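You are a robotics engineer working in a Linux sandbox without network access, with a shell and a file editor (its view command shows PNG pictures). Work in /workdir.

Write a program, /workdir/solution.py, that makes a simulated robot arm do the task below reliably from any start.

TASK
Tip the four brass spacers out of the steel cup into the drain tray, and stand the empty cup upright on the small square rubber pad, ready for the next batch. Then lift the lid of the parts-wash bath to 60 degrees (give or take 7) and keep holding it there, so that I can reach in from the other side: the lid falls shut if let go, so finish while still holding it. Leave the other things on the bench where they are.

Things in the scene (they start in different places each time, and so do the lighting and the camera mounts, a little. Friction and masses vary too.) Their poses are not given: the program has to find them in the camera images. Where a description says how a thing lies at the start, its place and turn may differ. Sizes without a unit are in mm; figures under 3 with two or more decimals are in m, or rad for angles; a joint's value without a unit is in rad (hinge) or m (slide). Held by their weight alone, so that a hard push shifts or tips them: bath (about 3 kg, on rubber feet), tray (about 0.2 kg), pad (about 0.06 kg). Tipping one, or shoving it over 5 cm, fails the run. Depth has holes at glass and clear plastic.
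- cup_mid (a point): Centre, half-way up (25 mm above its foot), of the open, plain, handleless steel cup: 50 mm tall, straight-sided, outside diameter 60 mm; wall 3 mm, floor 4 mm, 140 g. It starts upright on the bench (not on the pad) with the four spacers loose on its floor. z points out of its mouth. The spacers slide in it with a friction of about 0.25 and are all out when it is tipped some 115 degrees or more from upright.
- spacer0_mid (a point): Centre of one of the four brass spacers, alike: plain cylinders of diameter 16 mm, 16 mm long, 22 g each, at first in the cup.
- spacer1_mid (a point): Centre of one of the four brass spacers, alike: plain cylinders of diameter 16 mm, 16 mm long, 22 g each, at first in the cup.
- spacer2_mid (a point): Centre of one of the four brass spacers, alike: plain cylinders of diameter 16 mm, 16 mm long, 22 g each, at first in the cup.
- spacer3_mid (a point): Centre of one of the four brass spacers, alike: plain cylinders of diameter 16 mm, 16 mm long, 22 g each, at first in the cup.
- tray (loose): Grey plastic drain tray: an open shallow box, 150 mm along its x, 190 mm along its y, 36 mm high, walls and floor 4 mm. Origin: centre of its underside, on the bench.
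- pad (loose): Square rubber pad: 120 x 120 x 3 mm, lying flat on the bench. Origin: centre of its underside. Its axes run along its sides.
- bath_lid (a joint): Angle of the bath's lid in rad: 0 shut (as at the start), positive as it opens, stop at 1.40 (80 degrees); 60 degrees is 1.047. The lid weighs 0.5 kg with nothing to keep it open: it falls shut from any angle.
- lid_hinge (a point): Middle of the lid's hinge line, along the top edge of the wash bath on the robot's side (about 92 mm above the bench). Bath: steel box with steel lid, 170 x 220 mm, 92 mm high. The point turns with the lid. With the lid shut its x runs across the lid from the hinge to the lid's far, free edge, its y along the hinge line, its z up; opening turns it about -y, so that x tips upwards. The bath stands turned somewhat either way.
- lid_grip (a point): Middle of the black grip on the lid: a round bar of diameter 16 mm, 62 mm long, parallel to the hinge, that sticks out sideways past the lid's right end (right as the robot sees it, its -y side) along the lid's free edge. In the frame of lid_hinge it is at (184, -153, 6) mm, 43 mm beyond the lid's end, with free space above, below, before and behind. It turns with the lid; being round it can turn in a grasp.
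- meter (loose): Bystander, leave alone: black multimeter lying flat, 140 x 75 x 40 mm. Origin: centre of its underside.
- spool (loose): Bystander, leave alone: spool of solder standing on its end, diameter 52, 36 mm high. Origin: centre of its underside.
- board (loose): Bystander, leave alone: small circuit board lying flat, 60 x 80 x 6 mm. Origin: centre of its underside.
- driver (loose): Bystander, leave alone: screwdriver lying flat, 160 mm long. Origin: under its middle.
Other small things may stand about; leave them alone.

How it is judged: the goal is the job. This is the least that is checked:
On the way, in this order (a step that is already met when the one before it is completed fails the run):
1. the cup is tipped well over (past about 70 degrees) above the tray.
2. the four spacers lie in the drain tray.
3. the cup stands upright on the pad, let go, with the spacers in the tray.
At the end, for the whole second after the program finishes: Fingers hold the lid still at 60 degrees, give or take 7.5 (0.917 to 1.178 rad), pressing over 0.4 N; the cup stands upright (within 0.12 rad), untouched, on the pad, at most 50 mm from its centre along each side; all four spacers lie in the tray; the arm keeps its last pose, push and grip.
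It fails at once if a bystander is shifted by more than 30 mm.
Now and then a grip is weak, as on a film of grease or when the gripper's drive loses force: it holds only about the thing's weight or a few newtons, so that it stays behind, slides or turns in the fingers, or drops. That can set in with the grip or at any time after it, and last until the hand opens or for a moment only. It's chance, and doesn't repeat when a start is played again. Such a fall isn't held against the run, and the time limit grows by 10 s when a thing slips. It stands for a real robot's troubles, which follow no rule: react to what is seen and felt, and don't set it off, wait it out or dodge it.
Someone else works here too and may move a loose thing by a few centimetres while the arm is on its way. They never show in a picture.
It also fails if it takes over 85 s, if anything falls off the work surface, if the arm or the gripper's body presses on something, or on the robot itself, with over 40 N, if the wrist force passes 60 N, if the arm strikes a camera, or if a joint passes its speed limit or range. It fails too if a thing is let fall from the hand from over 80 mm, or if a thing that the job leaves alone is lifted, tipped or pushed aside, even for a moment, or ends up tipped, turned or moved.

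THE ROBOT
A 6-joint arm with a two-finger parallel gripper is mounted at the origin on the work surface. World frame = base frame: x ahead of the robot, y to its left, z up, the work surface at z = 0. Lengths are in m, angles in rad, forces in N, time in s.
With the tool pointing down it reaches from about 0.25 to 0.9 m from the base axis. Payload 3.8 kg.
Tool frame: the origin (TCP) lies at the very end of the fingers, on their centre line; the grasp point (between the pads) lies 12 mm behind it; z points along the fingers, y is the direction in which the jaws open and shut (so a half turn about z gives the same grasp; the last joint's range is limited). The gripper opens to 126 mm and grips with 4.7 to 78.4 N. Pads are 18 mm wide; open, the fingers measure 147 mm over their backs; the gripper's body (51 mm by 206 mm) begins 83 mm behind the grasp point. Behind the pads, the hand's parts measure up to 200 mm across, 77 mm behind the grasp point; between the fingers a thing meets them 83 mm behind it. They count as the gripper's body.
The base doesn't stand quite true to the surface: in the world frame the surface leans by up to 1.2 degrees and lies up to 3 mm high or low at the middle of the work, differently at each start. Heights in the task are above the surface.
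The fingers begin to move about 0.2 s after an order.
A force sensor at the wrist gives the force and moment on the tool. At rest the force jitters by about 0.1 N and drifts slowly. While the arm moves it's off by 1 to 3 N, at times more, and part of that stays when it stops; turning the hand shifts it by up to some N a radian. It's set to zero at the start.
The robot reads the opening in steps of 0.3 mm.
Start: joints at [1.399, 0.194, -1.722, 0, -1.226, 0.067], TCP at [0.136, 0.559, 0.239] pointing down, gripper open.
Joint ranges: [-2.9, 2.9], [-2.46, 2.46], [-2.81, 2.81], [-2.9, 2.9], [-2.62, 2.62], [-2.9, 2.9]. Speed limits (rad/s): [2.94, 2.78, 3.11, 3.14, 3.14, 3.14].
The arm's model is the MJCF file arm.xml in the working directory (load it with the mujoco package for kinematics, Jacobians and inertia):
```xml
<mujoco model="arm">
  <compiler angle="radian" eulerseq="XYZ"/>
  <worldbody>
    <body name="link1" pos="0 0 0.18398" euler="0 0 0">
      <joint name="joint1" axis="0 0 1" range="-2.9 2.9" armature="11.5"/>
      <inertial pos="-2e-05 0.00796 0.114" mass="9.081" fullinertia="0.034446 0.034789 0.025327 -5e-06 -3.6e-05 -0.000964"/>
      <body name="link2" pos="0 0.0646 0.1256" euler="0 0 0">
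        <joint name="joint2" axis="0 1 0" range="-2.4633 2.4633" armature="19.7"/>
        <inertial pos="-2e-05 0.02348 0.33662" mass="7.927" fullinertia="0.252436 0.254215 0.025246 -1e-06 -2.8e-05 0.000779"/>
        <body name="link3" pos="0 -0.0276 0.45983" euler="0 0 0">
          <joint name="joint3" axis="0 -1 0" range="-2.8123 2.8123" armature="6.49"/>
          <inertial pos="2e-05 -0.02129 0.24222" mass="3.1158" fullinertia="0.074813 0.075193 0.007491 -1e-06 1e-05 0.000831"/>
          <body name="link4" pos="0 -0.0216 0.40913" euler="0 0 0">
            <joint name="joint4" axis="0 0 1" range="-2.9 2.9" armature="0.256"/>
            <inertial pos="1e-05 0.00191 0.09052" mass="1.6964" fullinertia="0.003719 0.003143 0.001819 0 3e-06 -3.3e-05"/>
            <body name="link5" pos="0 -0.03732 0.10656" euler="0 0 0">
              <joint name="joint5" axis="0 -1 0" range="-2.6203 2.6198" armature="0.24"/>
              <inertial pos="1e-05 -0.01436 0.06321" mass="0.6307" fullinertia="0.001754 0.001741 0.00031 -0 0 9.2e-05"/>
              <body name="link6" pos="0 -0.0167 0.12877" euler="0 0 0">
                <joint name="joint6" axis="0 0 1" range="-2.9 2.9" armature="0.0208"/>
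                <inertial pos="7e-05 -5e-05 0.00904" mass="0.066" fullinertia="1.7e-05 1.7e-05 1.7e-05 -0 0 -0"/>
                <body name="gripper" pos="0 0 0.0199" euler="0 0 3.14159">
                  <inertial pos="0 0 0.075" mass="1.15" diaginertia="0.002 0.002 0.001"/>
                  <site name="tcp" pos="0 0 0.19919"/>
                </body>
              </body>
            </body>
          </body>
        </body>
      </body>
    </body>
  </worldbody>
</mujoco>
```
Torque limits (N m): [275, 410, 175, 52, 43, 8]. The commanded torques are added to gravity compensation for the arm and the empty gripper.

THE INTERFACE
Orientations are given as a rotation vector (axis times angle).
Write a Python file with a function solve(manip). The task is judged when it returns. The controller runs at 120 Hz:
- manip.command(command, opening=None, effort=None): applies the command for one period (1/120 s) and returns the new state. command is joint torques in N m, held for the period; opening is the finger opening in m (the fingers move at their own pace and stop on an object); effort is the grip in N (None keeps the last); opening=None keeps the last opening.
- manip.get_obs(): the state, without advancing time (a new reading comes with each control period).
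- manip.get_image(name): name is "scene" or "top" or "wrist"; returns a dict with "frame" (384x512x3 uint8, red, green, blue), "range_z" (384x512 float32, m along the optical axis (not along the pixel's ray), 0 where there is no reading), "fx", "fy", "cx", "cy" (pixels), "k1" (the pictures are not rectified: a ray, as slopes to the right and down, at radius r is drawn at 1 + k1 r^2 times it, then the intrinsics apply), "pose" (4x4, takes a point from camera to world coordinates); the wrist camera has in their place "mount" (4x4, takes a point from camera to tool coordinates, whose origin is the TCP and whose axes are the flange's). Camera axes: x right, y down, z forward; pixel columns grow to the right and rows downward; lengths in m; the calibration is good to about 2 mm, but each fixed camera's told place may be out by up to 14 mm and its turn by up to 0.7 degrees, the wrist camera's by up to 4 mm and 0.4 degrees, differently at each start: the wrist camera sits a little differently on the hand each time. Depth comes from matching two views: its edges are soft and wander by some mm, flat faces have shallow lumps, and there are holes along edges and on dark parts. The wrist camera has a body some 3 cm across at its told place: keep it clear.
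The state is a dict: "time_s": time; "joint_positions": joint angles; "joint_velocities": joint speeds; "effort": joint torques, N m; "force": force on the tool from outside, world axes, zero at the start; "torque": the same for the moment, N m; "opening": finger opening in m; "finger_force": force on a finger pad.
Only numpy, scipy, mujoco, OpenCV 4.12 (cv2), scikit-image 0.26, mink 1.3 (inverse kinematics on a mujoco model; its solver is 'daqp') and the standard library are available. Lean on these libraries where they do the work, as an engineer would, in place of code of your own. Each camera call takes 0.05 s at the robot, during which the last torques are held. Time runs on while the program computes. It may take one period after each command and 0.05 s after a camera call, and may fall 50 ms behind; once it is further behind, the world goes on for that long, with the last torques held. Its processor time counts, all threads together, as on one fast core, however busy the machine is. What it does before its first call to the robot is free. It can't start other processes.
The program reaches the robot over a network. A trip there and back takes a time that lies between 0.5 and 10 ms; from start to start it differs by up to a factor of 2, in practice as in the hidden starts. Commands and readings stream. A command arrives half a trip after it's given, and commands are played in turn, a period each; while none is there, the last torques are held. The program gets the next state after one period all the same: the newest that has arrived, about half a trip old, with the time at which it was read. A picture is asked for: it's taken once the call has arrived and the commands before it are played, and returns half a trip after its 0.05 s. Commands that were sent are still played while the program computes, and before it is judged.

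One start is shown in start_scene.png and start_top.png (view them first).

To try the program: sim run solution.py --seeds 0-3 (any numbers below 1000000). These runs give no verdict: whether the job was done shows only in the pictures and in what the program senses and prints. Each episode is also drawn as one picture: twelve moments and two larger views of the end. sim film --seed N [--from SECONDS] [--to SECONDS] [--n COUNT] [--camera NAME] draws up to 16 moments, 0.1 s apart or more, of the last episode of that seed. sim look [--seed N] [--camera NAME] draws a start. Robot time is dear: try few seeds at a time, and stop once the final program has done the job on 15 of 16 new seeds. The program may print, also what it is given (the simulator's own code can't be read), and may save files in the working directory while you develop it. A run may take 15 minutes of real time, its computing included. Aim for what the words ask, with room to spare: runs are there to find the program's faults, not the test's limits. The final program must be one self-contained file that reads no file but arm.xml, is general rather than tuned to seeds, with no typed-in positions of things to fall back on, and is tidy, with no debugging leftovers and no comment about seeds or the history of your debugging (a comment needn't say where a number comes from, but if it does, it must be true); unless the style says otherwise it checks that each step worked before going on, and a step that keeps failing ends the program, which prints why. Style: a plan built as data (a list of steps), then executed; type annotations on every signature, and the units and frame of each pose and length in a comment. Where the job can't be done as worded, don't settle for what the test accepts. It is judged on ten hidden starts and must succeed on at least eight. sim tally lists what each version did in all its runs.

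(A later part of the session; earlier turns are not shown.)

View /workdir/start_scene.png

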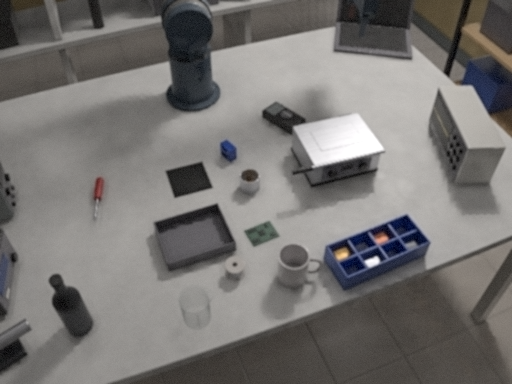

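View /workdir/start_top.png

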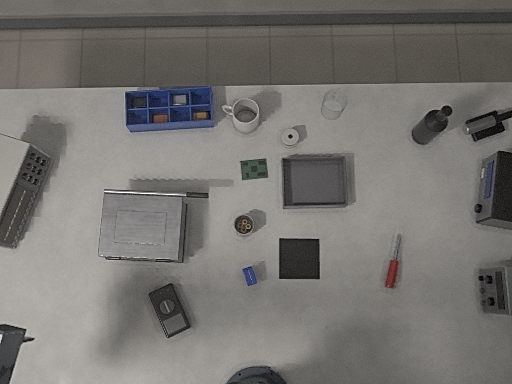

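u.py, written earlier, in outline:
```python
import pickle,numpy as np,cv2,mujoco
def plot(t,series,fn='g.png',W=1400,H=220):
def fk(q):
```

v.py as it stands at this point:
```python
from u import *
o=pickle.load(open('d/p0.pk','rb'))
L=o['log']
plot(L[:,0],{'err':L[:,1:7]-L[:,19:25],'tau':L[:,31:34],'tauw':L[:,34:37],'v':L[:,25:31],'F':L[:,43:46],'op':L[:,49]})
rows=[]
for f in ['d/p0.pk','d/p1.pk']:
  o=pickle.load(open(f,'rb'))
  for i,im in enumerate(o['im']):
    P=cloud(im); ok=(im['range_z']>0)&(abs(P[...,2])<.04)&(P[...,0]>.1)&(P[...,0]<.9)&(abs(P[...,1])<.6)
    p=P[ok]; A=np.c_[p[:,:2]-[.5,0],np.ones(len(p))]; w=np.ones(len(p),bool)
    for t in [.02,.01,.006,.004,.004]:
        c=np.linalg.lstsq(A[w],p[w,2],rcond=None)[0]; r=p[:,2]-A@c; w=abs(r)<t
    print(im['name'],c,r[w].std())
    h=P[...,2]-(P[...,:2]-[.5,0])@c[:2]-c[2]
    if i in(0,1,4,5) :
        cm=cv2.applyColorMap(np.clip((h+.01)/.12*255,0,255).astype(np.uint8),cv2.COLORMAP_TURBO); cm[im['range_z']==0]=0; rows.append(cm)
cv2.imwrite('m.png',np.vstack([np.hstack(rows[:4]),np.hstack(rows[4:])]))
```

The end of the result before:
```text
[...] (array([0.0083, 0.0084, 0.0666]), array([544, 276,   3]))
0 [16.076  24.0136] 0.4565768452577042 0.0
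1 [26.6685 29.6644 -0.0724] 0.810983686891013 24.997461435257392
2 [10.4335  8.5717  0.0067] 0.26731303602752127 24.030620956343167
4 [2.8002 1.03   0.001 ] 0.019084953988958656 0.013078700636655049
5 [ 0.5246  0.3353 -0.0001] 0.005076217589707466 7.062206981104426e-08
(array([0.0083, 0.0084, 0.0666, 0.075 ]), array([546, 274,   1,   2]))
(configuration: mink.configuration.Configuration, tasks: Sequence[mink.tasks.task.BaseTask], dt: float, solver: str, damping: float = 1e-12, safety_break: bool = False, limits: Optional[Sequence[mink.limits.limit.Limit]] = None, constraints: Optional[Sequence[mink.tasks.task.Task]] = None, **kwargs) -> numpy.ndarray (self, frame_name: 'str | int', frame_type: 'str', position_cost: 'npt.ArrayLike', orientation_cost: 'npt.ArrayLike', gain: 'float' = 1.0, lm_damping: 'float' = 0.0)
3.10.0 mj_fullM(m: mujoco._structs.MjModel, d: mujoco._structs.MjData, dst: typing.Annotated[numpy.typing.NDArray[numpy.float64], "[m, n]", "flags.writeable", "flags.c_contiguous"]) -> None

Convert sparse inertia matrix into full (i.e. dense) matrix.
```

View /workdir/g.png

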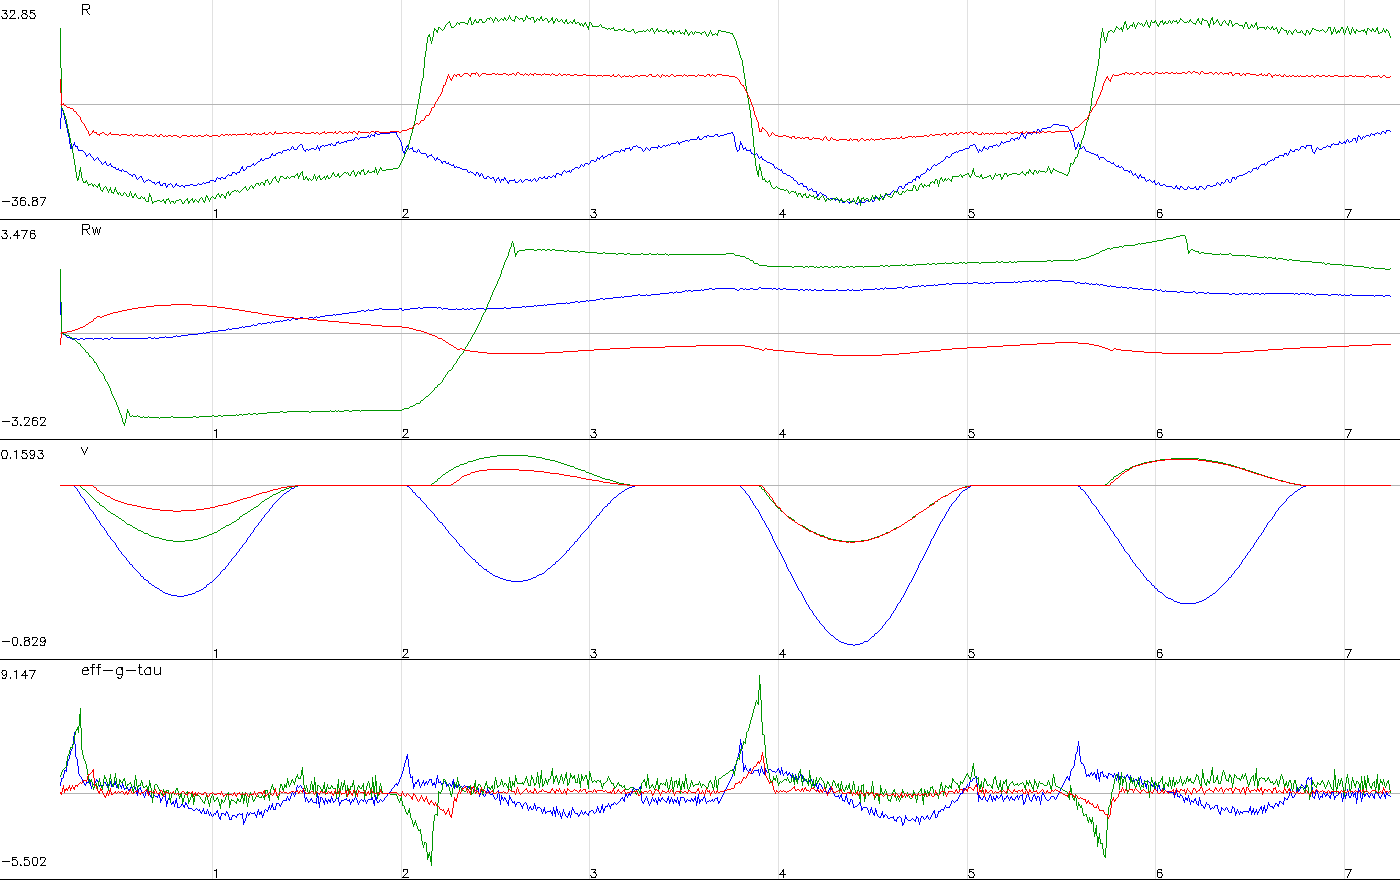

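```bash
cd /workdir; cat > v.py <<'E'
from u import *
rows=[]
for f in ['d/p0.pk','d/p1.pk']:
  o=pickle.load(open(f,'rb'))
  im=o['im'][4]; P=cloud(im); ok=(im['range_z']>.25)
  k=ok&(P[...,2]>.06)&(P[...,2]<.13)
  p=P[k]; r=cv2.minAreaRect(p[:,:2].astype(np.float32)*1000); print(r, np.percentile(p[:,2],[10,50,90,99]))
  p=P[ok]; c=im['frame'][ok]; ij=((np.array([.72,.56])-p[:,:2])/.001).astype(int); g=(ij>=0).all(1)&(ij<500).all(1)
  H=np.zeros((500,500)); np.maximum.at(H,tuple(ij[g].T),p[g,2]); H=cv2.dilate(H,np.ones((2,2)))
  rows.append(cv2.applyColorMap(np.clip((H-.07)/.04*255,0,255).astype(np.uint8),cv2.COLORMAP_TURBO))
cv2.imwrite('m.png',np.hstack(rows))
out=[]
for i in range(1,7):
  I=cv2.imread(f'pics/look_{i}.png'); f=cv2.GaussianBlur(I,(3,3),0).astype(float); b,g,r=f.transpose(2,0,1)
  hsv=cv2.cvtColor(f.astype(np.uint8),cv2.COLOR_BGR2HSV)
  k=(hsv[...,0]>=10)&(hsv[...,0]<=28)&(hsv[...,1]>75)&(hsv[...,2]>40)
  J=I.copy();J[k]=(0,255,0); out.append(cv2.resize(J[70:330,110:420],None,fx=2,fy=2,interpolation=0))
cv2.imwrite('g.png',np.vstack([np.hstack(out[:3]),np.hstack(out[3:])]))
E
python v.py
```

View /workdir/m.png

View /workdir/g.png

```text
((437.0242919921875, 267.3149719238281), (492.0328369140625, 334.2061462402344), 89.6226806640625) [0.1003 0.1023 0.1041 0.1069]
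((343.9866027832031, 328.5035705566406), (411.9835205078125, 393.5930480957031), 41.844398498535156) [0.0999 0.1024 0.1044 0.106 ]
```

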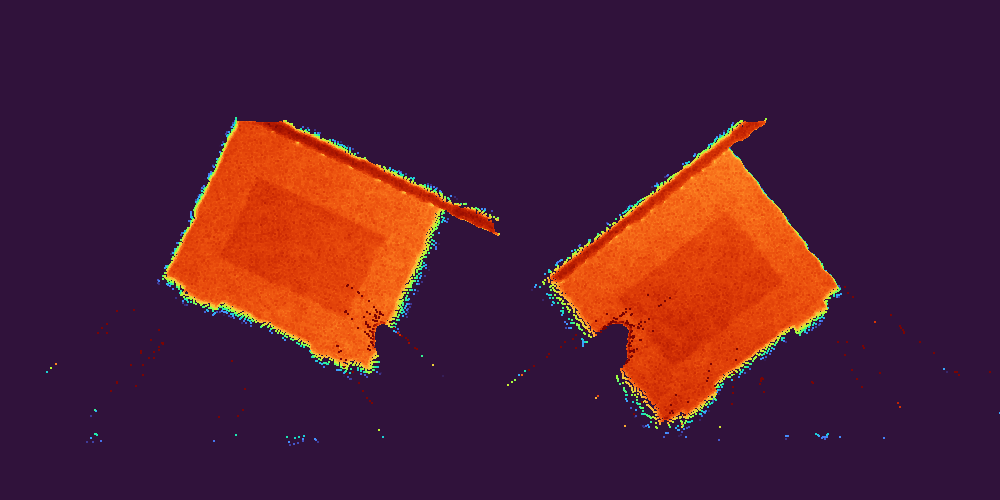

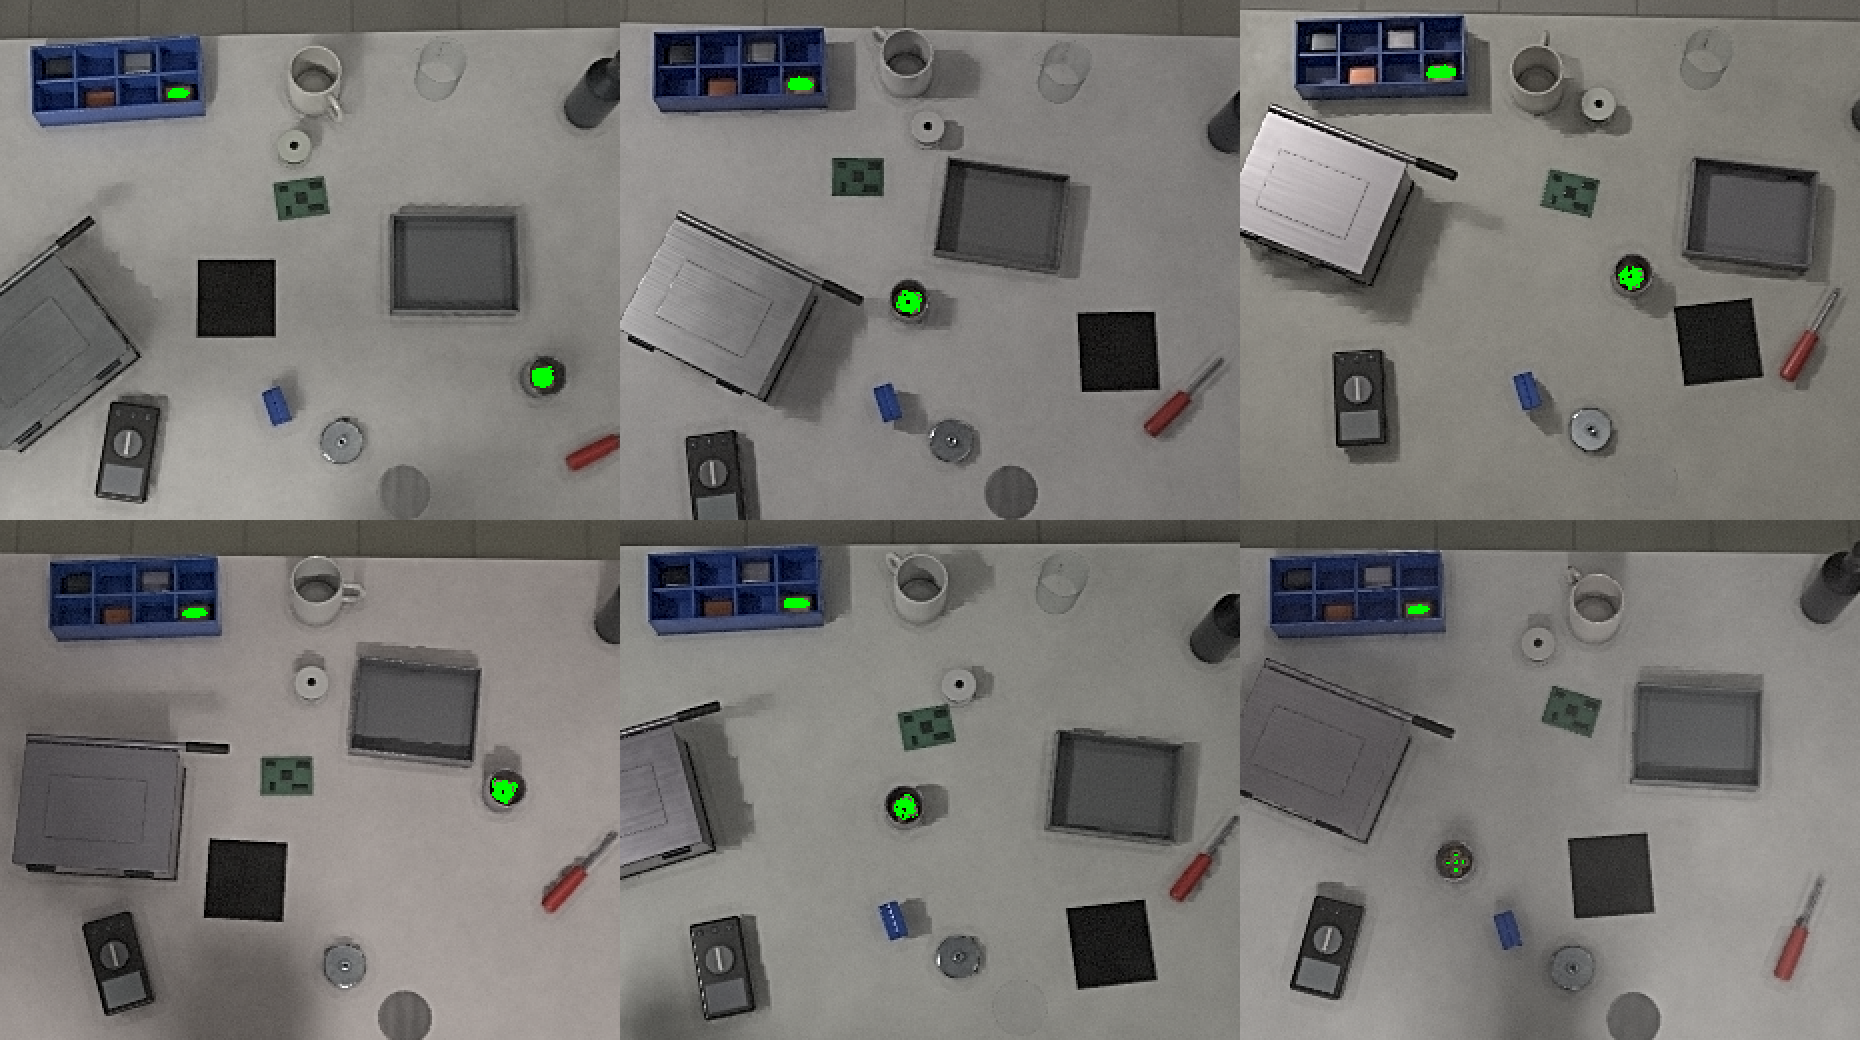

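```bash
cd /workdir; cat > solution.py <<'E'
"""Pour the spacers into the tray, stand the cup on the pad, and hold the bath's lid open.

Lengths are in m, angles in rad, forces in N, times in s. Frames:
  world  the robot's base frame.
  bench  the world frame tipped and shifted so that the work surface is z = 0.
  hand   the tool's axes, with the origin at the grasp point between the pads.
"""
from __future__ import annotations

from dataclasses import dataclass, field
from functools import lru_cache
from typing import Any, Callable, Iterable, NamedTuple, Sequence

import cv2
import mink
import mujoco
import numpy as np
from scipy import ndimage
from scipy.interpolate import CubicSpline
from scipy.optimize import least_squares
from scipy.spatial import cKDTree
from scipy.spatial.transform import Rotation

Array = np.ndarray
UP = np.array([0.0, 0.0, 1.0])

# The things (m, each in its own frame).
CUP_RADIUS, CUP_HALF, CUP_WALL, CUP_FLOOR = 0.030, 0.025, 0.003, 0.004
SPACER_RADIUS, SPACER_COUNT = 0.008, 4
TRAY_HALF, TRAY_HEIGHT, TRAY_WALL = (0.075, 0.095), 0.036, 0.004
PAD_HALF, PAD_HEIGHT = 0.060, 0.003
HINGE_HEIGHT, LID_TOP, LID_HALF = 0.092, 0.100, 0.110
BAR = np.array([0.184, -0.153, 0.006])  # middle of the lid's grip, hinge frame
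BAR_RADIUS, BAR_HALF = 0.008, 0.031
LID_GOAL = np.radians(60)

# The robot.
PERIOD = 1 / 120
GRASP_DEPTH = 0.012  # from the TCP back to the grasp point, m
FULL_OPEN = 0.126  # m
REACH = 0.92  # from the base axis, m
SPEED_LIMITS = np.array([2.94, 2.78, 3.11, 3.14, 3.14, 3.14])  # rad/s
TORQUE_LIMITS = np.array([275.0, 410.0, 175.0, 52.0, 43.0, 8.0])  # N m
JOINT_BOUNDS = np.array([2.8, 2.35, 2.7, 2.8, 2.05, 2.8])  # rad; keeps the hand off the forearm
DRY_FRICTION = np.array([16.0, 26.5, 10.4, 2.8, 2.8, 0.52])  # N m
VISCOUS_FRICTION = np.array([24.0, 29.0, 8.6, 1.0, 1.0, 0.33])  # N m s/rad
BANDWIDTH = np.array([22.0, 22.0, 22.0, 30.0, 30.0, 32.0])  # rad/s

# The way the job is done.
GRASP_TILT = np.radians(50)  # the hand's lean from the upright cup's axis
POUR_TIP = np.radians(128)  # the cup's tip from upright
POUR_HEIGHT = 0.085  # of the cup's centre, bench frame, m; its lip stays just above the tray's rim
CUP_GRIP, BAR_GRIP = 50.0, 20.0  # N
MARGIN = 0.012  # least gap to other things on the way, m


class Setback(Exception):
    """A step did not work; the message says why."""


# ---------------------------------------------------------------- geometry

class Pose(NamedTuple):
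    """A pose of the hand with its jaw axis level, bench frame."""
    x: float  # grasp point, m
    y: float
    z: float
    yaw: float  # heading of the camera's side of the hand, rad
    tilt: float  # lean of the hand towards that heading, rad; 0 points straight down

    def matrix(self) -> Array:
        """4x4, hand frame to bench frame."""
        turn = Rotation.from_euler("ZYX", [self.yaw, self.tilt, np.pi]).as_matrix()
        return rigid(turn, self[:3])

    def raised(self, rise: float) -> Pose:
        return self._replace(z=self.z + rise)


class Spot(NamedTuple):
    """Where a thing stands on the bench, bench frame."""
    x: float  # m
    y: float
    yaw: float  # rad

    def matrix(self) -> Array:
        """4x4, the thing's frame (origin on the surface) to bench frame."""
        return rigid(Rotation.from_euler("z", self.yaw).as_matrix(), (self.x, self.y, 0.0))

    def local(self, points: Array) -> Array:
        """Bench-frame points in the thing's frame, m."""
        return apply(np.linalg.inv(self.matrix()), points)


class Cup(NamedTuple):
    """The cup's pose, in the bench frame unless said otherwise."""
    centre: Array  # m
    axis: Array  # unit vector out of its mouth

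    def moved(self, transform: Array) -> Cup:
        return Cup(apply(transform, self.centre), transform[:3, :3] @ self.axis)

    def lean(self) -> float:
        """Angle from upright, rad."""
        return float(np.arccos(np.clip(self.axis[2], -1, 1)))

    def profile(self, points: Array) -> tuple[Array, Array]:
        """Distance of points from the axis, and along it from the centre, m."""
        offset = points - self.centre
        along = offset @ self.axis
        return np.linalg.norm(offset - along[..., None] * self.axis, axis=-1), along

    def holds(self, points: Array, slack: float) -> Array:
        """Which points lie within the cup's outline grown by slack (m)."""
        radial, along = self.profile(points)
        return (radial < CUP_RADIUS + slack) & (np.abs(along) < CUP_HALF + slack)


def rigid(rotation: Array, origin: Sequence[float]) -> Array:
    transform = np.eye(4)
    transform[:3, :3], transform[:3, 3] = rotation, origin
    return transform


def apply(transform: Array, points: Array) -> Array:
    return points @ transform[:3, :3].T + transform[:3, 3]


def heading(angle: float) -> Array:
    return np.array([np.cos(angle), np.sin(angle), 0.0])


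def azimuth(point: Sequence[float]) -> float:
    return float(np.arctan2(point[1], point[0]))


def unwrap(yaw: float, point: Sequence[float]) -> float:
    """The same yaw, within half a turn of the arm's heading when it is at point."""
    return azimuth(point) + (yaw - azimuth(point) + np.pi) % (2 * np.pi) - np.pi


def between(start: Pose, end: Pose, step: float = 0.025) -> list[Pose]:
    """Poses on the straight way from start to end, about step (m of hand travel) apart."""
    length = np.linalg.norm((np.array(end) - start) * [1, 1, 1, 0.2, 0.2])
    return [Pose(*row) for row in np.linspace(start, end, 3 + int(length / step))]


def box_distance(u: Array, v: Array, half: Sequence[float]) -> Array:
    """How far (m) points lie outside a centred rectangle; negative inside."""
    return np.maximum(np.abs(u) - half[0], np.abs(v) - half[1])


@lru_cache
def hand_spheres(opening: float) -> Array:
    """Rows of x, y, z, radius (hand frame, m) that cover fingers, body, camera and wrist."""
    fingers = [(x, side * (opening / 2 + out), z, radius) for side in (-1, 1)
               for x, out, z, radius in [(-0.004, 0.005, 0.007, 0.006), (0.004, 0.005, 0.007, 0.006),
                                         (0, 0.004, -0.008, 0.009), (0, 0.006, -0.024, 0.011),
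                                         (0, 0.012, -0.045, 0.016), (0, 0.018, -0.066, 0.019)]]
    body = [(x, y, z, 0.010) for x in (-0.018, 0.018) for y in np.linspace(-0.096, 0.096, 9)
            for z in (-0.088, -0.120, -0.152)]
    wrist = [(0.073, 0.009, -0.166, 0.025), (0.04, 0, -0.175, 0.025), (0, 0, -0.2, 0.045),
             (0, 0, -0.26, 0.06), (0, 0, -0.336, 0.08)]
    return np.array(fingers + body + wrist)


# ---------------------------------------------------------------- the arm

class Arm:
    """Torque control, inverse kinematics and the gripper."""

    def __init__(self, manip: Any) -> None:
        self.manip = manip
        self.model = mujoco.MjModel.from_xml_path("arm.xml")
        self.data = mujoco.MjData(self.model)
        self.solver = mink.Configuration(self.model)
        self.task = mink.FrameTask("tcp", "site", position_cost=1.0, orientation_cost=0.3, lm_damping=0.01)
        self.bench = np.eye(4)  # bench frame to world frame
        self.opening, self.effort = FULL_OPEN, CUP_GRIP  # as ordered; m, N
        self.integral = np.zeros(6)  # rad s
        self.state = manip.get_obs()
        self.joints = np.array(self.state["joint_positions"])  # as ordered, rad
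        hand = self.hand()
        self.pose = Pose(*hand[:3, 3], azimuth(hand[:3, 0]), 0.0)  # as ordered

    def hand(self) -> Array:
        """4x4, hand frame to bench frame, as measured."""
        self.data.qpos[:] = self.state["joint_positions"]
        mujoco.mj_kinematics(self.model, self.data)
        rotation = self.data.site_xmat[0].reshape(3, 3)
        return np.linalg.inv(self.bench) @ rigid(rotation, self.data.site_xpos[0] - GRASP_DEPTH * rotation[:, 2])

    def inverse(self, pose: Pose, seed: Array) -> Array | None:
        """Joint angles for pose near seed, or None if it is out of reach."""
        tcp = self.bench @ pose.matrix() @ rigid(np.eye(3), GRASP_DEPTH * UP)
        self.task.set_target(mink.SE3.from_matrix(tcp))
        self.solver.update(seed)
        for _ in range(15):
            step = mink.solve_ik(self.solver, [self.task], 1.0, "daqp", damping=1e-7, limits=[])
            self.solver.integrate_inplace(step, 1.0)
            if np.abs(step).max() < 5e-3:
                joints = self.solver.q.copy()
                return joints if np.all(np.abs(joints) < JOINT_BOUNDS) else None
        return None

    def joint_path(self, poses: Sequence[Pose], seed: Array) -> Array | None:
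        """Joint angles along close poses, or None if out of reach or through a singularity."""
        path = []
        for pose in poses:
            joints = self.inverse(pose, seed)
            if joints is None or (path and np.abs(joints - seed).max() > 0.9):
                return None
            path.append(seed := joints)
        return np.array(path)

    def can_follow(self, stops: Sequence[Pose]) -> bool:
        """Whether the arm can go on from its pose through these, in straight lines."""
        poses = [p for a, b in zip([self.pose, *stops], stops) for p in between(a, b, 0.05)[1:]]
        return self.joint_path(poses, self.joints) is not None

    def tick(self, joints: Array, speed: Array, acceleration: Array) -> None:
        """One period of computed-torque control, with the joints' friction fed forward."""
        data = self.data
        data.qpos[:], data.qvel[:] = self.state["joint_positions"], speed
        error = joints - data.qpos
        self.integral = np.clip(self.integral + error * PERIOD, -2e-3, 2e-3)
        data.qacc[:] = (acceleration + BANDWIDTH ** 2 * (error + 4.0 * self.integral)
                        + 1.4 * BANDWIDTH * (speed - self.state["joint_velocities"]))
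        self.model.opt.gravity[:] = 0.0
        mujoco.mj_inverse(self.model, data)
        torque = (data.qfrc_inverse + VISCOUS_FRICTION * speed
                  + 0.9 * DRY_FRICTION * np.tanh((speed + 2.0 * error) / 0.01))
        self.joints = joints
        self.state = self.manip.command(np.clip(torque, -0.8 * TORQUE_LIMITS, 0.8 * TORQUE_LIMITS),
                                        self.opening, self.effort)

    def dwell(self, duration: float) -> Array:
        """Stand still; returns the mean wrist force of the later half (world axes, N)."""
        forces = []
        for _ in range(round(duration / PERIOD)):
            self.tick(self.joints, np.zeros(6), np.zeros(6))
            forces.append(self.state["force"])
        return np.mean(forces[len(forces) // 2:], axis=0)

    def rest(self) -> None:
        """Leave the arm to its gravity compensation and joint friction, before a pause."""
        self.integral = np.zeros(6)
        self.state = self.manip.command(np.zeros(6), self.opening, self.effort)

    def follow(self, poses: Sequence[Pose], speed: float = 0.5, force_limit: float = 15.0,
               stop: Callable[[], bool] = lambda: False) -> bool:
        """Move smoothly through evenly spaced poses, the hand at up to speed (m/s).

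        Brakes and returns False when the wrist force changes by force_limit or stop() holds.
        """
        path = self.joint_path(poses, self.joints)
        if path is None:
            raise Setback("the arm cannot reach along the way")
        knots = np.linspace(0, 1, len(path))
        spline = CubicSpline(knots, path)
        rate = np.abs(spline(knots, 1)).max(axis=0)
        length = np.linalg.norm(np.diff(poses, axis=0) * [1, 1, 1, 0.2, 0.2], axis=1).sum()
        duration = max(1.875 * (rate / (0.55 * SPEED_LIMITS)).max(), 1.875 * length / speed,
                       np.sqrt(5.8 * length / 1.5), 0.25)
        baseline = felt = np.array(self.state["force"])
        clock, pace, braking = 0.0, 1.0, False
        while clock < 1.0 and pace > 0.0:
            clock = min(1.0, clock + pace * PERIOD / duration)
            s = clock ** 3 * (10 - 15 * clock + 6 * clock ** 2)
            ds = 30 * (clock * (1 - clock)) ** 2 * pace / duration
            dds = 60 * clock * (1 - clock) * (1 - 2 * clock) * (pace / duration) ** 2
            self.tick(spline(s), spline(s, 1) * ds, spline(s, 2) * ds ** 2 + spline(s, 1) * dds)
            felt = felt + 0.4 * (self.state["force"] - felt)
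            braking = braking or np.linalg.norm(felt - baseline) > force_limit or stop()
            if braking:
                pace -= PERIOD / max(0.02, 0.4 * ds * length)
        self.pose = Pose(*(np.interp(s, knots, column) for column in np.transpose(poses)))
        self.dwell(0.12)
        self.rest()
        return not braking

    def line(self, goal: Pose, **options: Any) -> bool:
        """Move straight to goal; options and result as for follow."""
        return self.follow(between(self.pose, goal), **options)

    def set_fingers(self, opening: float, effort: float | None = None) -> float:
        """Order an opening (m) and wait until the fingers stop; returns the opening reached."""
        self.opening, self.effort = opening, effort or self.effort
        self.dwell(0.3)
        for _ in range(20):
            before = self.state["opening"]
            self.dwell(0.08)
            if abs(self.state["opening"] - before) < 5e-4:
                break
        self.rest()
        return self.state["opening"]


# ---------------------------------------------------------------- seeing

@dataclass
class View:
    """One picture as a list of coloured points."""
    points: Array  # N x 3, bench frame, m
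    colours: Array  # N x 3, red, green, blue; the bare bench is about (1, 1, 1)
    measured: Array  # N, False where the depth was filled in from the nearest reading
    eye: Array  # the camera's centre, bench frame, m

    def select(self, keep: Array) -> View:
        return View(self.points[keep], self.colours[keep], self.measured[keep], self.eye)

    def near(self, place: Sequence[float], radius: float) -> View:
        """The points within radius (m) of a place along x and y, below the hand's travel height."""
        return self.select((np.abs(self.points[:, :2] - place[:2]).max(axis=1) < radius)
                           & (self.points[:, 2] < 0.13))

    def brass(self) -> Array:
        red, green, blue = self.colours.T
        return (red - blue > 0.22 * red + 0.015) & (green > 0.68 * red) & (green < 0.97 * red)

    def onto_level(self, height: float) -> Array:
        """Where each pixel's ray meets the level at height (m), bench frame."""
        rays = self.points - self.eye
        return self.eye + rays * ((height - self.eye[2]) / rays[:, 2:])


@lru_cache
def pixel_rays(shape: tuple[int, int], fx: float, fy: float, cx: float, cy: float, k1: float) -> Array:
    """The ray (camera frame, z = 1) of every pixel."""
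    pixels = np.indices(shape, dtype=np.float32)[::-1].reshape(2, -1).T
    lens = np.array([[fx, 0, cx], [0, fy, cy], [0, 0, 1]])
    slopes = cv2.undistortPoints(pixels[:, None].copy(), lens, np.array([k1, 0, 0, 0]))[:, 0]
    return np.c_[slopes, np.ones(len(slopes))]


def make_view(image: dict[str, Any], camera: Array, nearest: float) -> View:
    """Unproject a picture (camera: camera frame to bench frame), less what is within nearest (m)."""
    depth = image["range_z"]
    source = ndimage.distance_transform_edt(depth == 0, return_distances=False, return_indices=True)
    filled = depth[tuple(source)]
    keep = cv2.erode((filled > nearest).astype(np.uint8), np.ones((11, 11))).ravel() > 0
    rays = pixel_rays(depth.shape, *(image[key] for key in ("fx", "fy", "cx", "cy", "k1")))
    points = apply(camera, rays * filled.reshape(-1, 1))
    colours = cv2.GaussianBlur(image["frame"].astype(np.float32), (3, 3), 0).reshape(-1, 3)
    bare = colours[::7][np.abs(points[::7, 2]) < 0.025]
    colours /= np.percentile(bare if len(bare) > 100 else colours[::7], 70, axis=0)
    return View(points, colours, depth.ravel() > 0, camera[:3, 3]).select(keep)


def fit_surface(points: Array) -> Array:
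    """4x4 that takes a frame lying in the work surface to the frame of the points."""
    points = points[(np.abs(points[:, 2]) < 0.05) & (np.hypot(points[:, 0], points[:, 1]) < REACH)][::9]
    terms = np.c_[points[:, :2], np.ones(len(points))]
    plane = np.array([0.0, 0.0, np.median(points[:, 2])])
    for tolerance in (0.02, 0.01, 0.006, 0.004, 0.003):
        flat = np.abs(points[:, 2] - terms @ plane) < tolerance
        plane = np.linalg.lstsq(terms[flat], points[flat, 2], rcond=None)[0]
    return rigid(Rotation.from_rotvec([plane[1], -plane[0], 0]).as_matrix(), plane[2] * UP)


@dataclass(frozen=True)
class Outline:
    """How a thing looks from above."""
    name: str
    radius: float  # of the square about its origin that holds the template, m
    evidence: Callable[[View], Array]  # per point: 1 like the thing, -1 unlike it, 0 no telling
    template: Callable[[Array, Array], tuple[Array, Array]]  # (x, y) in its frame -> on it, beside it
    turn: float  # its yaw is sought within plus or minus this, rad


def tray_evidence(view: View) -> Array:
    height = view.points[:, 2]
    return np.where(height < 0.05, np.clip((height - 0.013) / 0.007, -1, 1), 0.0)


def tray_template(x: Array, y: Array) -> tuple[Array, Array]:
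    off_rim = np.abs(box_distance(x, y, TRAY_HALF) + TRAY_WALL / 2)
    return off_rim < 0.004, (off_rim > 0.012) & (off_rim < 0.022)


def pad_evidence(view: View) -> Array:
    dark = np.clip((0.52 - view.colours.mean(axis=1)) / 0.1, -1, 1)
    return np.where(view.points[:, 2] < 0.012, dark, 0.0)


def pad_template(x: Array, y: Array) -> tuple[Array, Array]:
    outside = box_distance(x, y, (PAD_HALF, PAD_HALF))
    return outside < 0, (outside > 0) & (outside < 0.018)


def lid_evidence(view: View) -> Array:
    return np.where(np.abs(view.points[:, 2] - LID_TOP) < 0.016, 1.0, -1.0)


def lid_template(x: Array, y: Array) -> tuple[Array, Array]:
    """The shut lid and its bar, about the point on the free edge's middle that is half-way to the hinge."""
    lid = box_distance(x - 0.002, y, (0.096, LID_HALF))
    bar = box_distance(x - BAR[0] / 2, y - BAR[1] - 0.01, (BAR_RADIUS, BAR_HALF + 0.01))
    outside = np.minimum(lid, bar)
    return (outside < 0) & (outside > -0.025), (outside > 0) & (outside < 0.02)


def cup_evidence(view: View) -> Array:
    return np.where(view.points[:, 2] < 0.012, -1.0, view.brass().astype(float))


def cup_template(x: Array, y: Array) -> tuple[Array, Array]:
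    radius = np.hypot(x, y)
    return radius < 0.02, np.abs(radius - CUP_RADIUS - 0.017) < 0.006


TRAY = Outline("tray", 0.16, tray_evidence, tray_template, np.pi / 2)
PAD = Outline("pad", 0.115, pad_evidence, pad_template, np.pi / 4)
LID = Outline("bath", 0.24, lid_evidence, lid_template, np.pi / 3)
FULL_CUP = Outline("cup", 0.06, cup_evidence, cup_template, 0.0)


def raster(points: Array, values: Array, corner: Array, cells: int, cell: float) -> Array:
    """Mean of values on a square grid [x, y] from corner (bench frame, m); 0 where nothing is seen."""
    index = np.rint((points[:, :2] - corner) / cell).astype(int)
    inside = np.all((index >= 0) & (index < cells), axis=1)
    flat = index[inside] @ [cells, 1]
    total, count = (cv2.GaussianBlur(np.bincount(flat, weights, cells ** 2).reshape(cells, cells)
                                     .astype(np.float32), (3, 3), 0.6) for weights in (values[inside], None))
    return total / np.maximum(count, 0.05)


def match(view: View, outline: Outline, around: Spot, shift: float, turn: float, cell: float) -> tuple[Spot, float]:
    """The best fit of an outline within shift (m) and turn (rad) of a spot, and its score (at most 1)."""
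    half, slack = round(outline.radius / cell), round(shift / cell)
    corner = np.array(around[:2]) - (half + slack) * cell
    seen = raster(view.points, outline.evidence(view), corner, 2 * (half + slack) + 1, cell)
    x, y = np.mgrid[-half:half + 1, -half:half + 1] * cell
    best = (around, -1.0)
    for yaw in around.yaw + np.linspace(-turn, turn, 1 + 2 * round(turn * outline.radius / (3 * cell))):
        on, beside = outline.template(x * np.cos(yaw) + y * np.sin(yaw), y * np.cos(yaw) - x * np.sin(yaw))
        kernel = (on / on.sum() - beside / beside.sum()).astype(np.float32) / 2
        _, score, _, (column, row) = cv2.minMaxLoc(cv2.matchTemplate(seen, kernel, cv2.TM_CCORR))
        if score > best[1]:
            best = (Spot(*(corner + (np.array([row, column]) + half) * cell), yaw), score)
    return best


def find(view: View, outline: Outline, around: Spot | None = None, least: float = 0.35) -> Spot:
    """Find a thing near where it was, or anywhere within reach."""
    if around is None:
        spot, _ = match(view, outline, Spot(0.0, 0.0, 0.0), REACH - 0.1, outline.turn, 0.006)
    else:
        view = view.near(around, outline.radius + 0.08)
        spot, _ = match(view, outline, around, 0.08, min(outline.turn, 0.4), 0.004)
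    spot, score = match(view.near(spot, outline.radius + 0.01), outline, spot, 0.01, min(outline.turn, 0.08), 0.002)
    if score < least:
        raise Setback(f"the {outline.name} is not to be seen")
    return spot


def cup_misfit(cup: Cup, points: Array, eye: Array) -> Array:
    """Distance (m) from each point to the nearest face of the cup that is turned to the camera."""
    radial, along = cup.profile(points)
    outward = points - cup.centre - along[:, None] * cup.axis
    outer = np.einsum("ij,ij->i", outward, eye - points) > 0
    wall = np.hypot(radial - np.where(outer, CUP_RADIUS, CUP_RADIUS - CUP_WALL),
                    np.maximum(np.abs(along) - CUP_HALF, 0))
    from_mouth = (eye - cup.centre) @ cup.axis > -CUP_HALF
    floor = np.hypot(along + CUP_HALF - CUP_FLOOR * from_mouth, np.maximum(radial - CUP_RADIUS, 0))
    return np.minimum(wall, floor)


def fit_cup(view: View, guesses: Iterable[Cup]) -> tuple[Cup, float]:
    """The cup that best fits the view's points, and the share of them that lie on it."""
    points = view.points[view.measured & ~view.brass()]
    if len(points) < 150:
        raise Setback("the cup is not to be seen")
    points = points[::1 + len(points) // 500]

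    def cup_of(values: Array) -> Cup:
        return Cup(values[:3], values[3:] / np.linalg.norm(values[3:]))

    fits = [least_squares(lambda values: cup_misfit(cup_of(values), points, view.eye), np.concatenate(guess),
                          loss="cauchy", f_scale=0.002, x_scale=[0.03] * 3 + [1] * 3, max_nfev=25, ftol=1e-4)
            for guess in guesses]
    best = min(fits, key=lambda fit: fit.cost)
    return cup_of(best.x), float(np.mean(best.fun < 0.004))


def find_spacers(view: View, around: Sequence[float], radius: float) -> Array:
    """Centres (N x 3, bench frame, m) of the spacers that lie low within radius of a place."""
    view = view.near(around, radius)
    view = view.select(view.points[:, 2] < 0.035)
    cell, level = 0.002, SPACER_RADIUS + TRAY_WALL
    corner = np.array(around[:2]) - radius
    brass = raster(view.onto_level(level), view.brass().astype(float), corner, round(2 * radius / cell), cell)
    disc = cv2.getStructuringElement(cv2.MORPH_ELLIPSE, (9, 9)).astype(np.float32)
    centres = []
    while True:
        _, fill, _, (column, row) = cv2.minMaxLoc(cv2.filter2D(brass, -1, disc / disc.sum()))
        if fill < 0.35:
            return np.array(centres).reshape(-1, 3)
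        centres.append([*(corner + np.array([row, column]) * cell), level])
        cv2.circle(brass, (column, row), 5, 0.0, -1)


def obstacle_points(view: View) -> Array:
    """Points (bench frame, m) that fill what stands on the bench, from a view from above."""
    tops = view.points[view.measured & (view.points[:, 2] > 0.012)]
    columns = np.vstack([tops - drop * UP for drop in np.arange(0, 0.3, 0.02)])
    cells = np.rint(columns[columns[:, 2] > 0.01] / 0.006).astype(int)
    return cells[np.unique(cells @ [1 << 20, 1 << 10, 1], return_index=True)[1]] * 0.006


def tray_points(tray: Spot) -> Array:
    """Points (bench frame, m) on the tray's walls."""
    x, y = np.mgrid[-0.073:0.0731:0.00365, -0.093:0.0931:0.00372]
    rim = box_distance(x, y, TRAY_HALF) > -TRAY_WALL
    return apply(tray.matrix(), np.vstack([np.c_[x[rim], y[rim], np.full(rim.sum(), z)]
                                           for z in (0.012, 0.024, TRAY_HEIGHT)]))


# ---------------------------------------------------------------- the work cell

class Cell:
    """The robot, its cameras and what it knows of the bench (all in the bench frame)."""

    def __init__(self, manip: Any) -> None:
        self.manip = manip
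        self.arm = Arm(manip)
        self.top_camera = np.eye(4)  # camera frame to bench frame
        self.clutter = np.empty((0, 3))  # points on everything but the cup and the tray, m
        self.obstacles = cKDTree(self.clutter)  # the same with the tray
        self.lid = self.tray = self.pad = Spot(np.nan, np.nan, np.nan)
        self.cup = Cup(np.full(3, np.nan), UP)  # where it was last seen or let go
        self.held: Cup | None = None  # the cup in the hand frame, while it is gripped
        self.poured = False

    def wrist_view(self, nearest: float = 0.0) -> View:
        """A wrist picture without the hand, and without anything within nearest (m) of the camera."""
        image = self.manip.get_image("wrist")
        self.arm.state = self.manip.get_obs()
        hand = self.arm.hand()
        view = make_view(image, hand @ rigid(np.eye(3), GRASP_DEPTH * UP) @ image["mount"], max(nearest, 0.1))
        x, y, z = apply(np.linalg.inv(hand), view.points).T
        finger = (np.abs(x) < 0.018) & (z < 0.02) & (np.abs(y) > self.arm.state["opening"] / 2 - 0.008)
        return view.select(~finger & (z > -0.045))

    def top_view(self) -> View:
        return make_view(self.manip.get_image("top"), self.top_camera, 0.0)

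    def set_tray(self, tray: Spot) -> None:
        self.tray = tray
        self.obstacles = cKDTree(np.vstack([self.clutter, tray_points(tray)]))

    def gap(self, poses: Sequence[Pose], opening: float, carrying: bool = False) -> float:
        """The least gap (m, up to 0.04) between the hand at these poses and other things."""
        spheres = hand_spheres(round(opening, 3))
        if carrying:
            spheres = np.vstack([spheres, [0, 0, 0, np.hypot(CUP_RADIUS, CUP_HALF)]])
        centres = np.array([apply(pose.matrix(), spheres[:, :3]) for pose in poses])
        distance = self.obstacles.query(centres, distance_upper_bound=0.12)[0]
        distance = np.where(spheres[:, 2] < -0.04, np.minimum(distance, centres[..., 2]), distance)
        return min(0.04, float((distance - spheres[:, 3]).min()))

    def choose(self, options: Iterable[tuple[Sequence[Pose], float]], opening: float) -> Sequence[Pose]:
        """Of (poses, cost in m of gap) options, the reachable one with most room for its cost."""
        rated = [(self.gap(poses, opening), cost, poses) for poses, cost in options]
        for gap, _, poses in sorted(rated, key=lambda option: option[1] - option[0]):
            if gap > 0.002 and self.arm.can_follow(poses):
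                return poses
        raise Setback("there is no room for the hand")

    def cup_gone(self) -> bool:
        return self.held is not None and self.arm.state["opening"] < 2 * CUP_RADIUS - 0.012

    def move(self, goal: Pose, speed: float = 0.5) -> None:
        """Move straight to goal, expecting to touch nothing and to keep the cup if it is held."""
        if not self.arm.line(goal, speed=speed, stop=self.cup_gone):
            raise Setback("the cup slipped out of the fingers" if self.cup_gone() else "the hand met something")

    def travel(self, goal: Pose) -> None:
        """Go to goal: up, across at the lowest height that is clear, and down."""
        start, carrying = self.arm.pose, self.held is not None
        opening = 2 * CUP_RADIUS if carrying else self.arm.opening
        for height in np.arange(min(start.z, goal.z) if carrying else 0.15, 0.45, 0.015):
            first, last = (pose._replace(z=max(pose.z, height)) for pose in (start, goal))
            if self.gap(between(first, last), opening, carrying) > (MARGIN if carrying else 2.5 * MARGIN):
                break
        else:
            raise Setback("there is no clear way")
        for stop in (first, last, goal):
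            if not np.allclose(stop, self.arm.pose, atol=1e-4):
                self.move(stop)

    def look_down(self, place: Sequence[float], distance: float, yaw: float | None = None) -> View:
        """Aim the wrist camera at a point (bench frame) from distance (m) above it."""
        yaw = azimuth(place) if yaw is None else yaw
        grasp_point = np.array(place) + (distance - 0.166) * UP - (0.073 - 0.1 * distance) * heading(yaw)
        self.travel(Pose(*grasp_point, yaw, 0.0))
        return self.wrist_view(0.21)

    def see_cup(self, view: View, expected: Cup, slack: float) -> Cup:
        """Fit the cup to what stands within slack (m) of where it is expected."""
        view = view.select(expected.holds(view.points, slack) & (view.points[:, 2] > 0.008))
        view = view.select(self.obstacles.query(view.points, distance_upper_bound=0.012)[0] > 0.01)
        middle = np.median(view.points, axis=0) if len(view.points) else expected.centre
        cup, share = fit_cup(view, [expected, Cup(np.r_[middle[:2], expected.centre[2]], expected.axis)])
        if share < 0.6:
            raise Setback("the cup is not where it was expected")
        return cup

    def check_grip(self) -> Cup:
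        """Measure the cup's pose in the hand; returns it in the bench frame."""
        hand = self.arm.hand()
        cup = self.see_cup(self.wrist_view(), self.held.moved(hand), 0.02)
        self.held = cup.moved(np.linalg.inv(hand))
        return cup


# ---------------------------------------------------------------- the steps

def survey(cell: Cell) -> None:
    """Find the things from above, then tie that picture and the bench frame to the arm."""
    arm = cell.arm
    image = cell.manip.get_image("top")
    cell.top_camera = np.linalg.inv(fit_surface(make_view(image, image["pose"], 0.0).points)) @ image["pose"]
    cell.top_camera[:2, 3] = image["pose"][:2, 3]
    top = make_view(image, cell.top_camera, 0.0)
    top = top.select((top.points[:, 2] > -0.02) & (np.hypot(*top.points[:, :2].T) > 0.2))
    lid, tray, pad, cup = (find(top, outline) for outline in (LID, TRAY, PAD, FULL_CUP))
    arm.set_fingers(FULL_OPEN) if arm.state["opening"] < 0.12 else None

    views = [cell.look_down((lid.x, lid.y - 0.02, LID_TOP), 0.42, lid.yaw),
             cell.look_down((tray.x, tray.y, 0.0), 0.42)]
    arm.bench = arm.bench @ (surface := fit_surface(np.vstack([view.points for view in views])))
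    arm.pose = Pose(*apply(np.linalg.inv(surface), np.array(arm.pose[:3])), *arm.pose[3:])
    for view in views:
        view.points = apply(np.linalg.inv(surface), view.points)
    cell.lid, cell.tray = find(views[0], LID, lid), find(views[1], TRAY, tray)
    shift = np.array([cell.lid.x - lid.x, cell.lid.y - lid.y, 0.0])
    cell.top_camera[:3, 3] += shift
    cell.pad = Spot(pad.x + shift[0], pad.y + shift[1], pad.yaw)
    cell.cup = Cup(np.array([cup.x, cup.y, CUP_HALF]) + shift, UP)
    points = obstacle_points(top)
    other = ((np.hypot(*(points[:, :2] - cup[:2]).T) > CUP_RADIUS + 0.02)
             & (box_distance(*tray.local(points)[:, :2].T, TRAY_HALF) > 0.014)
             & (np.linalg.norm(points[:, :2] - cell.home[:2], axis=1) > 0.0))
    cell.clutter = points[other] + shift
    cell.set_tray(cell.tray)


def pick_cup(cell: Cell) -> None:
    """Grip the upright cup from the side that has most room, with the hand leaning."""
    arm = cell.arm
    cell.cup = cell.see_cup(cell.look_down(cell.cup.centre, 0.33), cell.cup, 0.06)
    x, y, _ = cell.cup.centre
    options = []
    for turn in np.radians(np.arange(-130, 131, 10)):
        grasp = Pose(x, y, CUP_HALF, azimuth((x, y)) + turn, GRASP_TILT)
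        options.append(([grasp.raised(0.06), grasp], 0.004 * abs(abs(turn) - np.pi / 2)))
    hover, grasp = cell.choose(options, FULL_OPEN)
    cell.travel(hover)
    for slack in (0.05, 0.03):
        cell.cup = cell.see_cup(cell.wrist_view(), cell.cup, slack)
        grasp = grasp._replace(x=cell.cup.centre[0], y=cell.cup.centre[1])
        cell.move(grasp._replace(z=arm.pose.z), 0.15)
        cell.move(grasp, 0.15)
    width = arm.set_fingers(0.0, CUP_GRIP)
    if abs(width - 2 * CUP_RADIUS) > 0.005:
        raise Setback("the fingers did not close on the cup")
    cell.held = Cup(np.zeros(3), arm.hand()[:3, :3].T @ UP)
    cell.check_grip()
    cell.move(grasp.raised(0.025), 0.15)
    cell.check_grip()


def pour(cell: Cell) -> None:
    """Tip the cup low over the tray, and right it again."""
    arm = cell.arm

    def ways() -> Iterable[tuple[list[Pose], float]]:
        for turn in np.radians([*range(-120, -59, 10), *range(60, 121, 10)]):
            yaw = azimuth(cell.tray) + turn
            x, y, _ = np.array([cell.tray.x, cell.tray.y, 0.0]) + 0.02 * heading(yaw)
            poses = [Pose(x, y, POUR_HEIGHT, yaw, GRASP_TILT - tip) for tip in np.linspace(0, POUR_TIP, 5)]
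            yield poses, 0.004 * abs(yaw - arm.pose.yaw) + 0.01 * abs(np.cos(yaw - cell.tray.yaw))

    poses = cell.choose(ways(), 2 * CUP_RADIUS)
    cell.travel(poses[0])
    cell.check_grip()
    cell.top_view()
    cell.move(poses[2], 0.35)
    cell.check_grip()
    cell.move(poses[-1], 0.2)
    arm.dwell(0.5)
    arm.rest()
    cell.check_grip()
    cell.move(poses[0])
    cell.check_grip()
    cell.top_view()
    cell.poured = True


def place_cup(cell: Cell) -> None:
    arm = cell.arm
    options = []
    for turn in np.radians(np.arange(-130, 131, 10)):
        pose = Pose(cell.pad.x, cell.pad.y, PAD_HEIGHT + CUP_HALF, azimuth(cell.pad) + turn, GRASP_TILT)
        options.append(([pose.raised(0.05), pose], 0.004 * abs(pose.yaw - arm.pose.yaw)))
    hover, down = cell.choose(options, 0.09)
    cell.travel(hover)
    cell.check_grip()
    cell.top_view()
    cell.move(down.raised(0.008), 0.15)
    arm.line(down.raised(-0.008), speed=0.02, force_limit=4.0)
    cell.held = None
    arm.set_fingers(0.09)
    cell.move(hover.raised(0.02), 0.2)
    arm.opening = FULL_OPEN
    cell.look_down((cell.pad.x, cell.pad.y, CUP_HALF), 0.33)
    cell.look_down((cell.tray.x, cell.tray.y, 0), 0.35)


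def bar_pose(lid: Spot, angle: float) -> Pose:
    """The hand, pointing down with its camera over the lid, on the bar when the lid is at angle."""
    bar = Rotation.from_euler("y", -angle).apply(BAR) + [-BAR[0] / 2, 0, HINGE_HEIGHT - 0.006]
    return Pose(*apply(lid.matrix(), bar), lid.yaw + np.pi / 2, 0.0)


def grip_lid(cell: Cell) -> None:
    arm = cell.arm
    arm.opening = 0.06
    cell.travel(bar_pose(cell.lid, 0.0).raised(0.08))
    cell.wrist_view()
    cell.move(bar_pose(cell.lid, 0.0), 0.15)
    cell.wrist_view()
    print(arm.set_fingers(0.0, BAR_GRIP), arm.state["force"])


def lift_lid(cell: Cell) -> None:
    arm = cell.arm
    print(arm.follow([bar_pose(cell.lid, a) for a in np.linspace(0, LID_GOAL, 12)], speed=0.1, force_limit=15))
    cell.wrist_view()
    cell.top_view()
    arm.dwell(0.5)


def solve(manip: Any) -> None:
    cell = Cell(manip)
    cell.home = np.array(cell.arm.pose)
    for step in (survey, pick_cup, pour, place_cup, grip_lid, lift_lid):
        print(step.__name__, cell.arm.state["time_s"])
        step(cell)
E
cat > tail.py <<'E'

# ======== harness
import pickle as _pk, os as _os, traceback as _tb, time as _tm
_solve=solve; _OUT={'im':[],'log':[],'cells':[]}; _ST={}
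class _M:
    def __init__(s,m): s.m=m
    def get_obs(s): return s.m.get_obs()
    def command(s,t,o=None,e=None):
        if _ST.get('hook'): o,e=_ST['hook'](o,e)
        r=s.m.command(t,o,e); c=_ST.get('cell')
        _OUT['log'].append(np.r_[r['time_s'],c.arm.joints,r['joint_positions'],r['joint_velocities'],t,r['force'],r['opening'],r['finger_force']]); return r
    def get_image(s,n):
        im=s.m.get_image(n); o=s.m.get_obs(); c=_ST['cell']
        _OUT['im'].append(dict(im,name=n,q=o['joint_positions'],t=o['time_s'],op=o['opening'],bench=c.arm.bench.copy(),top=c.top_camera.copy(),held=c.held and tuple(c.held),cup=tuple(c.cup),tray=tuple(c.tray),pad=tuple(c.pad),lid=tuple(c.lid))); return im
_ci=Cell.__init__
def _init(s,m): _ci(s,m); _ST['cell']=s
Cell.__init__=_init
def _t(): return '%5.1f'%_ST['cell'].arm.state['time_s']
def _r(x): return np.round(np.array(x,float),4).tolist()
_match=match
def match(view,outline,around,shift,turn,cell):
    r=_match(view,outline,around,shift,turn,cell)
    if cell<.003: print(_t(),' find',outline.name,_r(r[0]),'%.2f'%r[1])
    return r
_fc=fit_cup
def fit_cup(v,g):
    r=_fc(v,g); c=_ST['cell']; h=r[0].moved(np.linalg.inv(c.arm.hand()))
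    print(_t(),' cup',_r(r[0].centre),'lean %.1f share %.2f'%(np.degrees(r[0].lean()),r[1]), ('hand %s %.1f'%(np.round(h.centre*1e3,1),np.degrees(np.arctan2(-h.axis[0],-h.axis[2]))) if c.held else '')); return r
_ch=Cell.choose
def _choose(s,o,op,*a,**k):
    r=_ch(s,o,op,*a,**k); print(_t(),' chose',_r(r[-1]),'gap %.3f'%s.gap(r,op)); return r
Cell.choose=_choose
def solve(manip):
    try: _solve(_M(manip))
    except Exception: _tb.print_exc(limit=-4,file=__import__('sys').stdout)
    _OUT['log']=np.array(_OUT['log']); _OUT['clutter']=_ST['cell'].clutter
    fn='d/r%d.pk'%(int(_OUT['im'][0]['pose'][0,3]*1e7)%10000); print('saved',fn,_t())
    _pk.dump(_OUT,open(fn,'wb'))
E
cat > off.py <<'E'
import solution as S, pickle, numpy as np, time
np.set_printoptions(precision=4,suppress=True,linewidth=160)
for f in ['d/p0.pk','d/p1.pk']:
    o=pickle.load(open(f,'rb')); im=o['im'][0]; t=time.time()
    c=np.linalg.inv(S.fit_surface(S.make_view(im,im['pose'],0).points))@im['pose']
    top=S.make_view(im,c,0); print(time.time()-t)
    top = top.select((top.points[:, 2] > -0.02) & (np.hypot(*top.points[:, :2].T) > 0.2))
    for ol in (S.LID,S.TRAY,S.PAD,S.FULL_CUP):
        t=time.time(); s=S.find(top,ol); print(ol.name,np.array(s),S.match(top,ol,s,.004,0,.002)[1],time.time()-t)
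    t=time.time();print(len(S.obstacle_points(top)),time.time()-t)
E
python off.py
```

```text
0.09248733520507812
bath [ 0.498   0.26   -0.3955] 0.7863107919692993 0.08350849151611328
tray [ 0.658  -0.154  -0.1122] 0.5634703636169434 0.05884599685668945
pad [ 0.45  -0.332  0.   ] 0.9611653089523315 0.039693355560302734
cup [ 0.516 -0.018  0.   ] 0.5697805285453796 0.02095770835876465
43150 0.014106988906860352
0.04700970649719238
bath [0.428  0.382  0.6465] 0.7487931847572327 0.07107734680175781
tray [ 0.552 -0.238  0.   ] 0.4963437020778656 0.05600309371948242
pad [0.508 0.092 0.   ] 0.9653382897377014 0.041626930236816406
cup [ 0.38  -0.356  0.   ] 0.6369627118110657 0.020867347717285156
44084 0.010769128799438477
```

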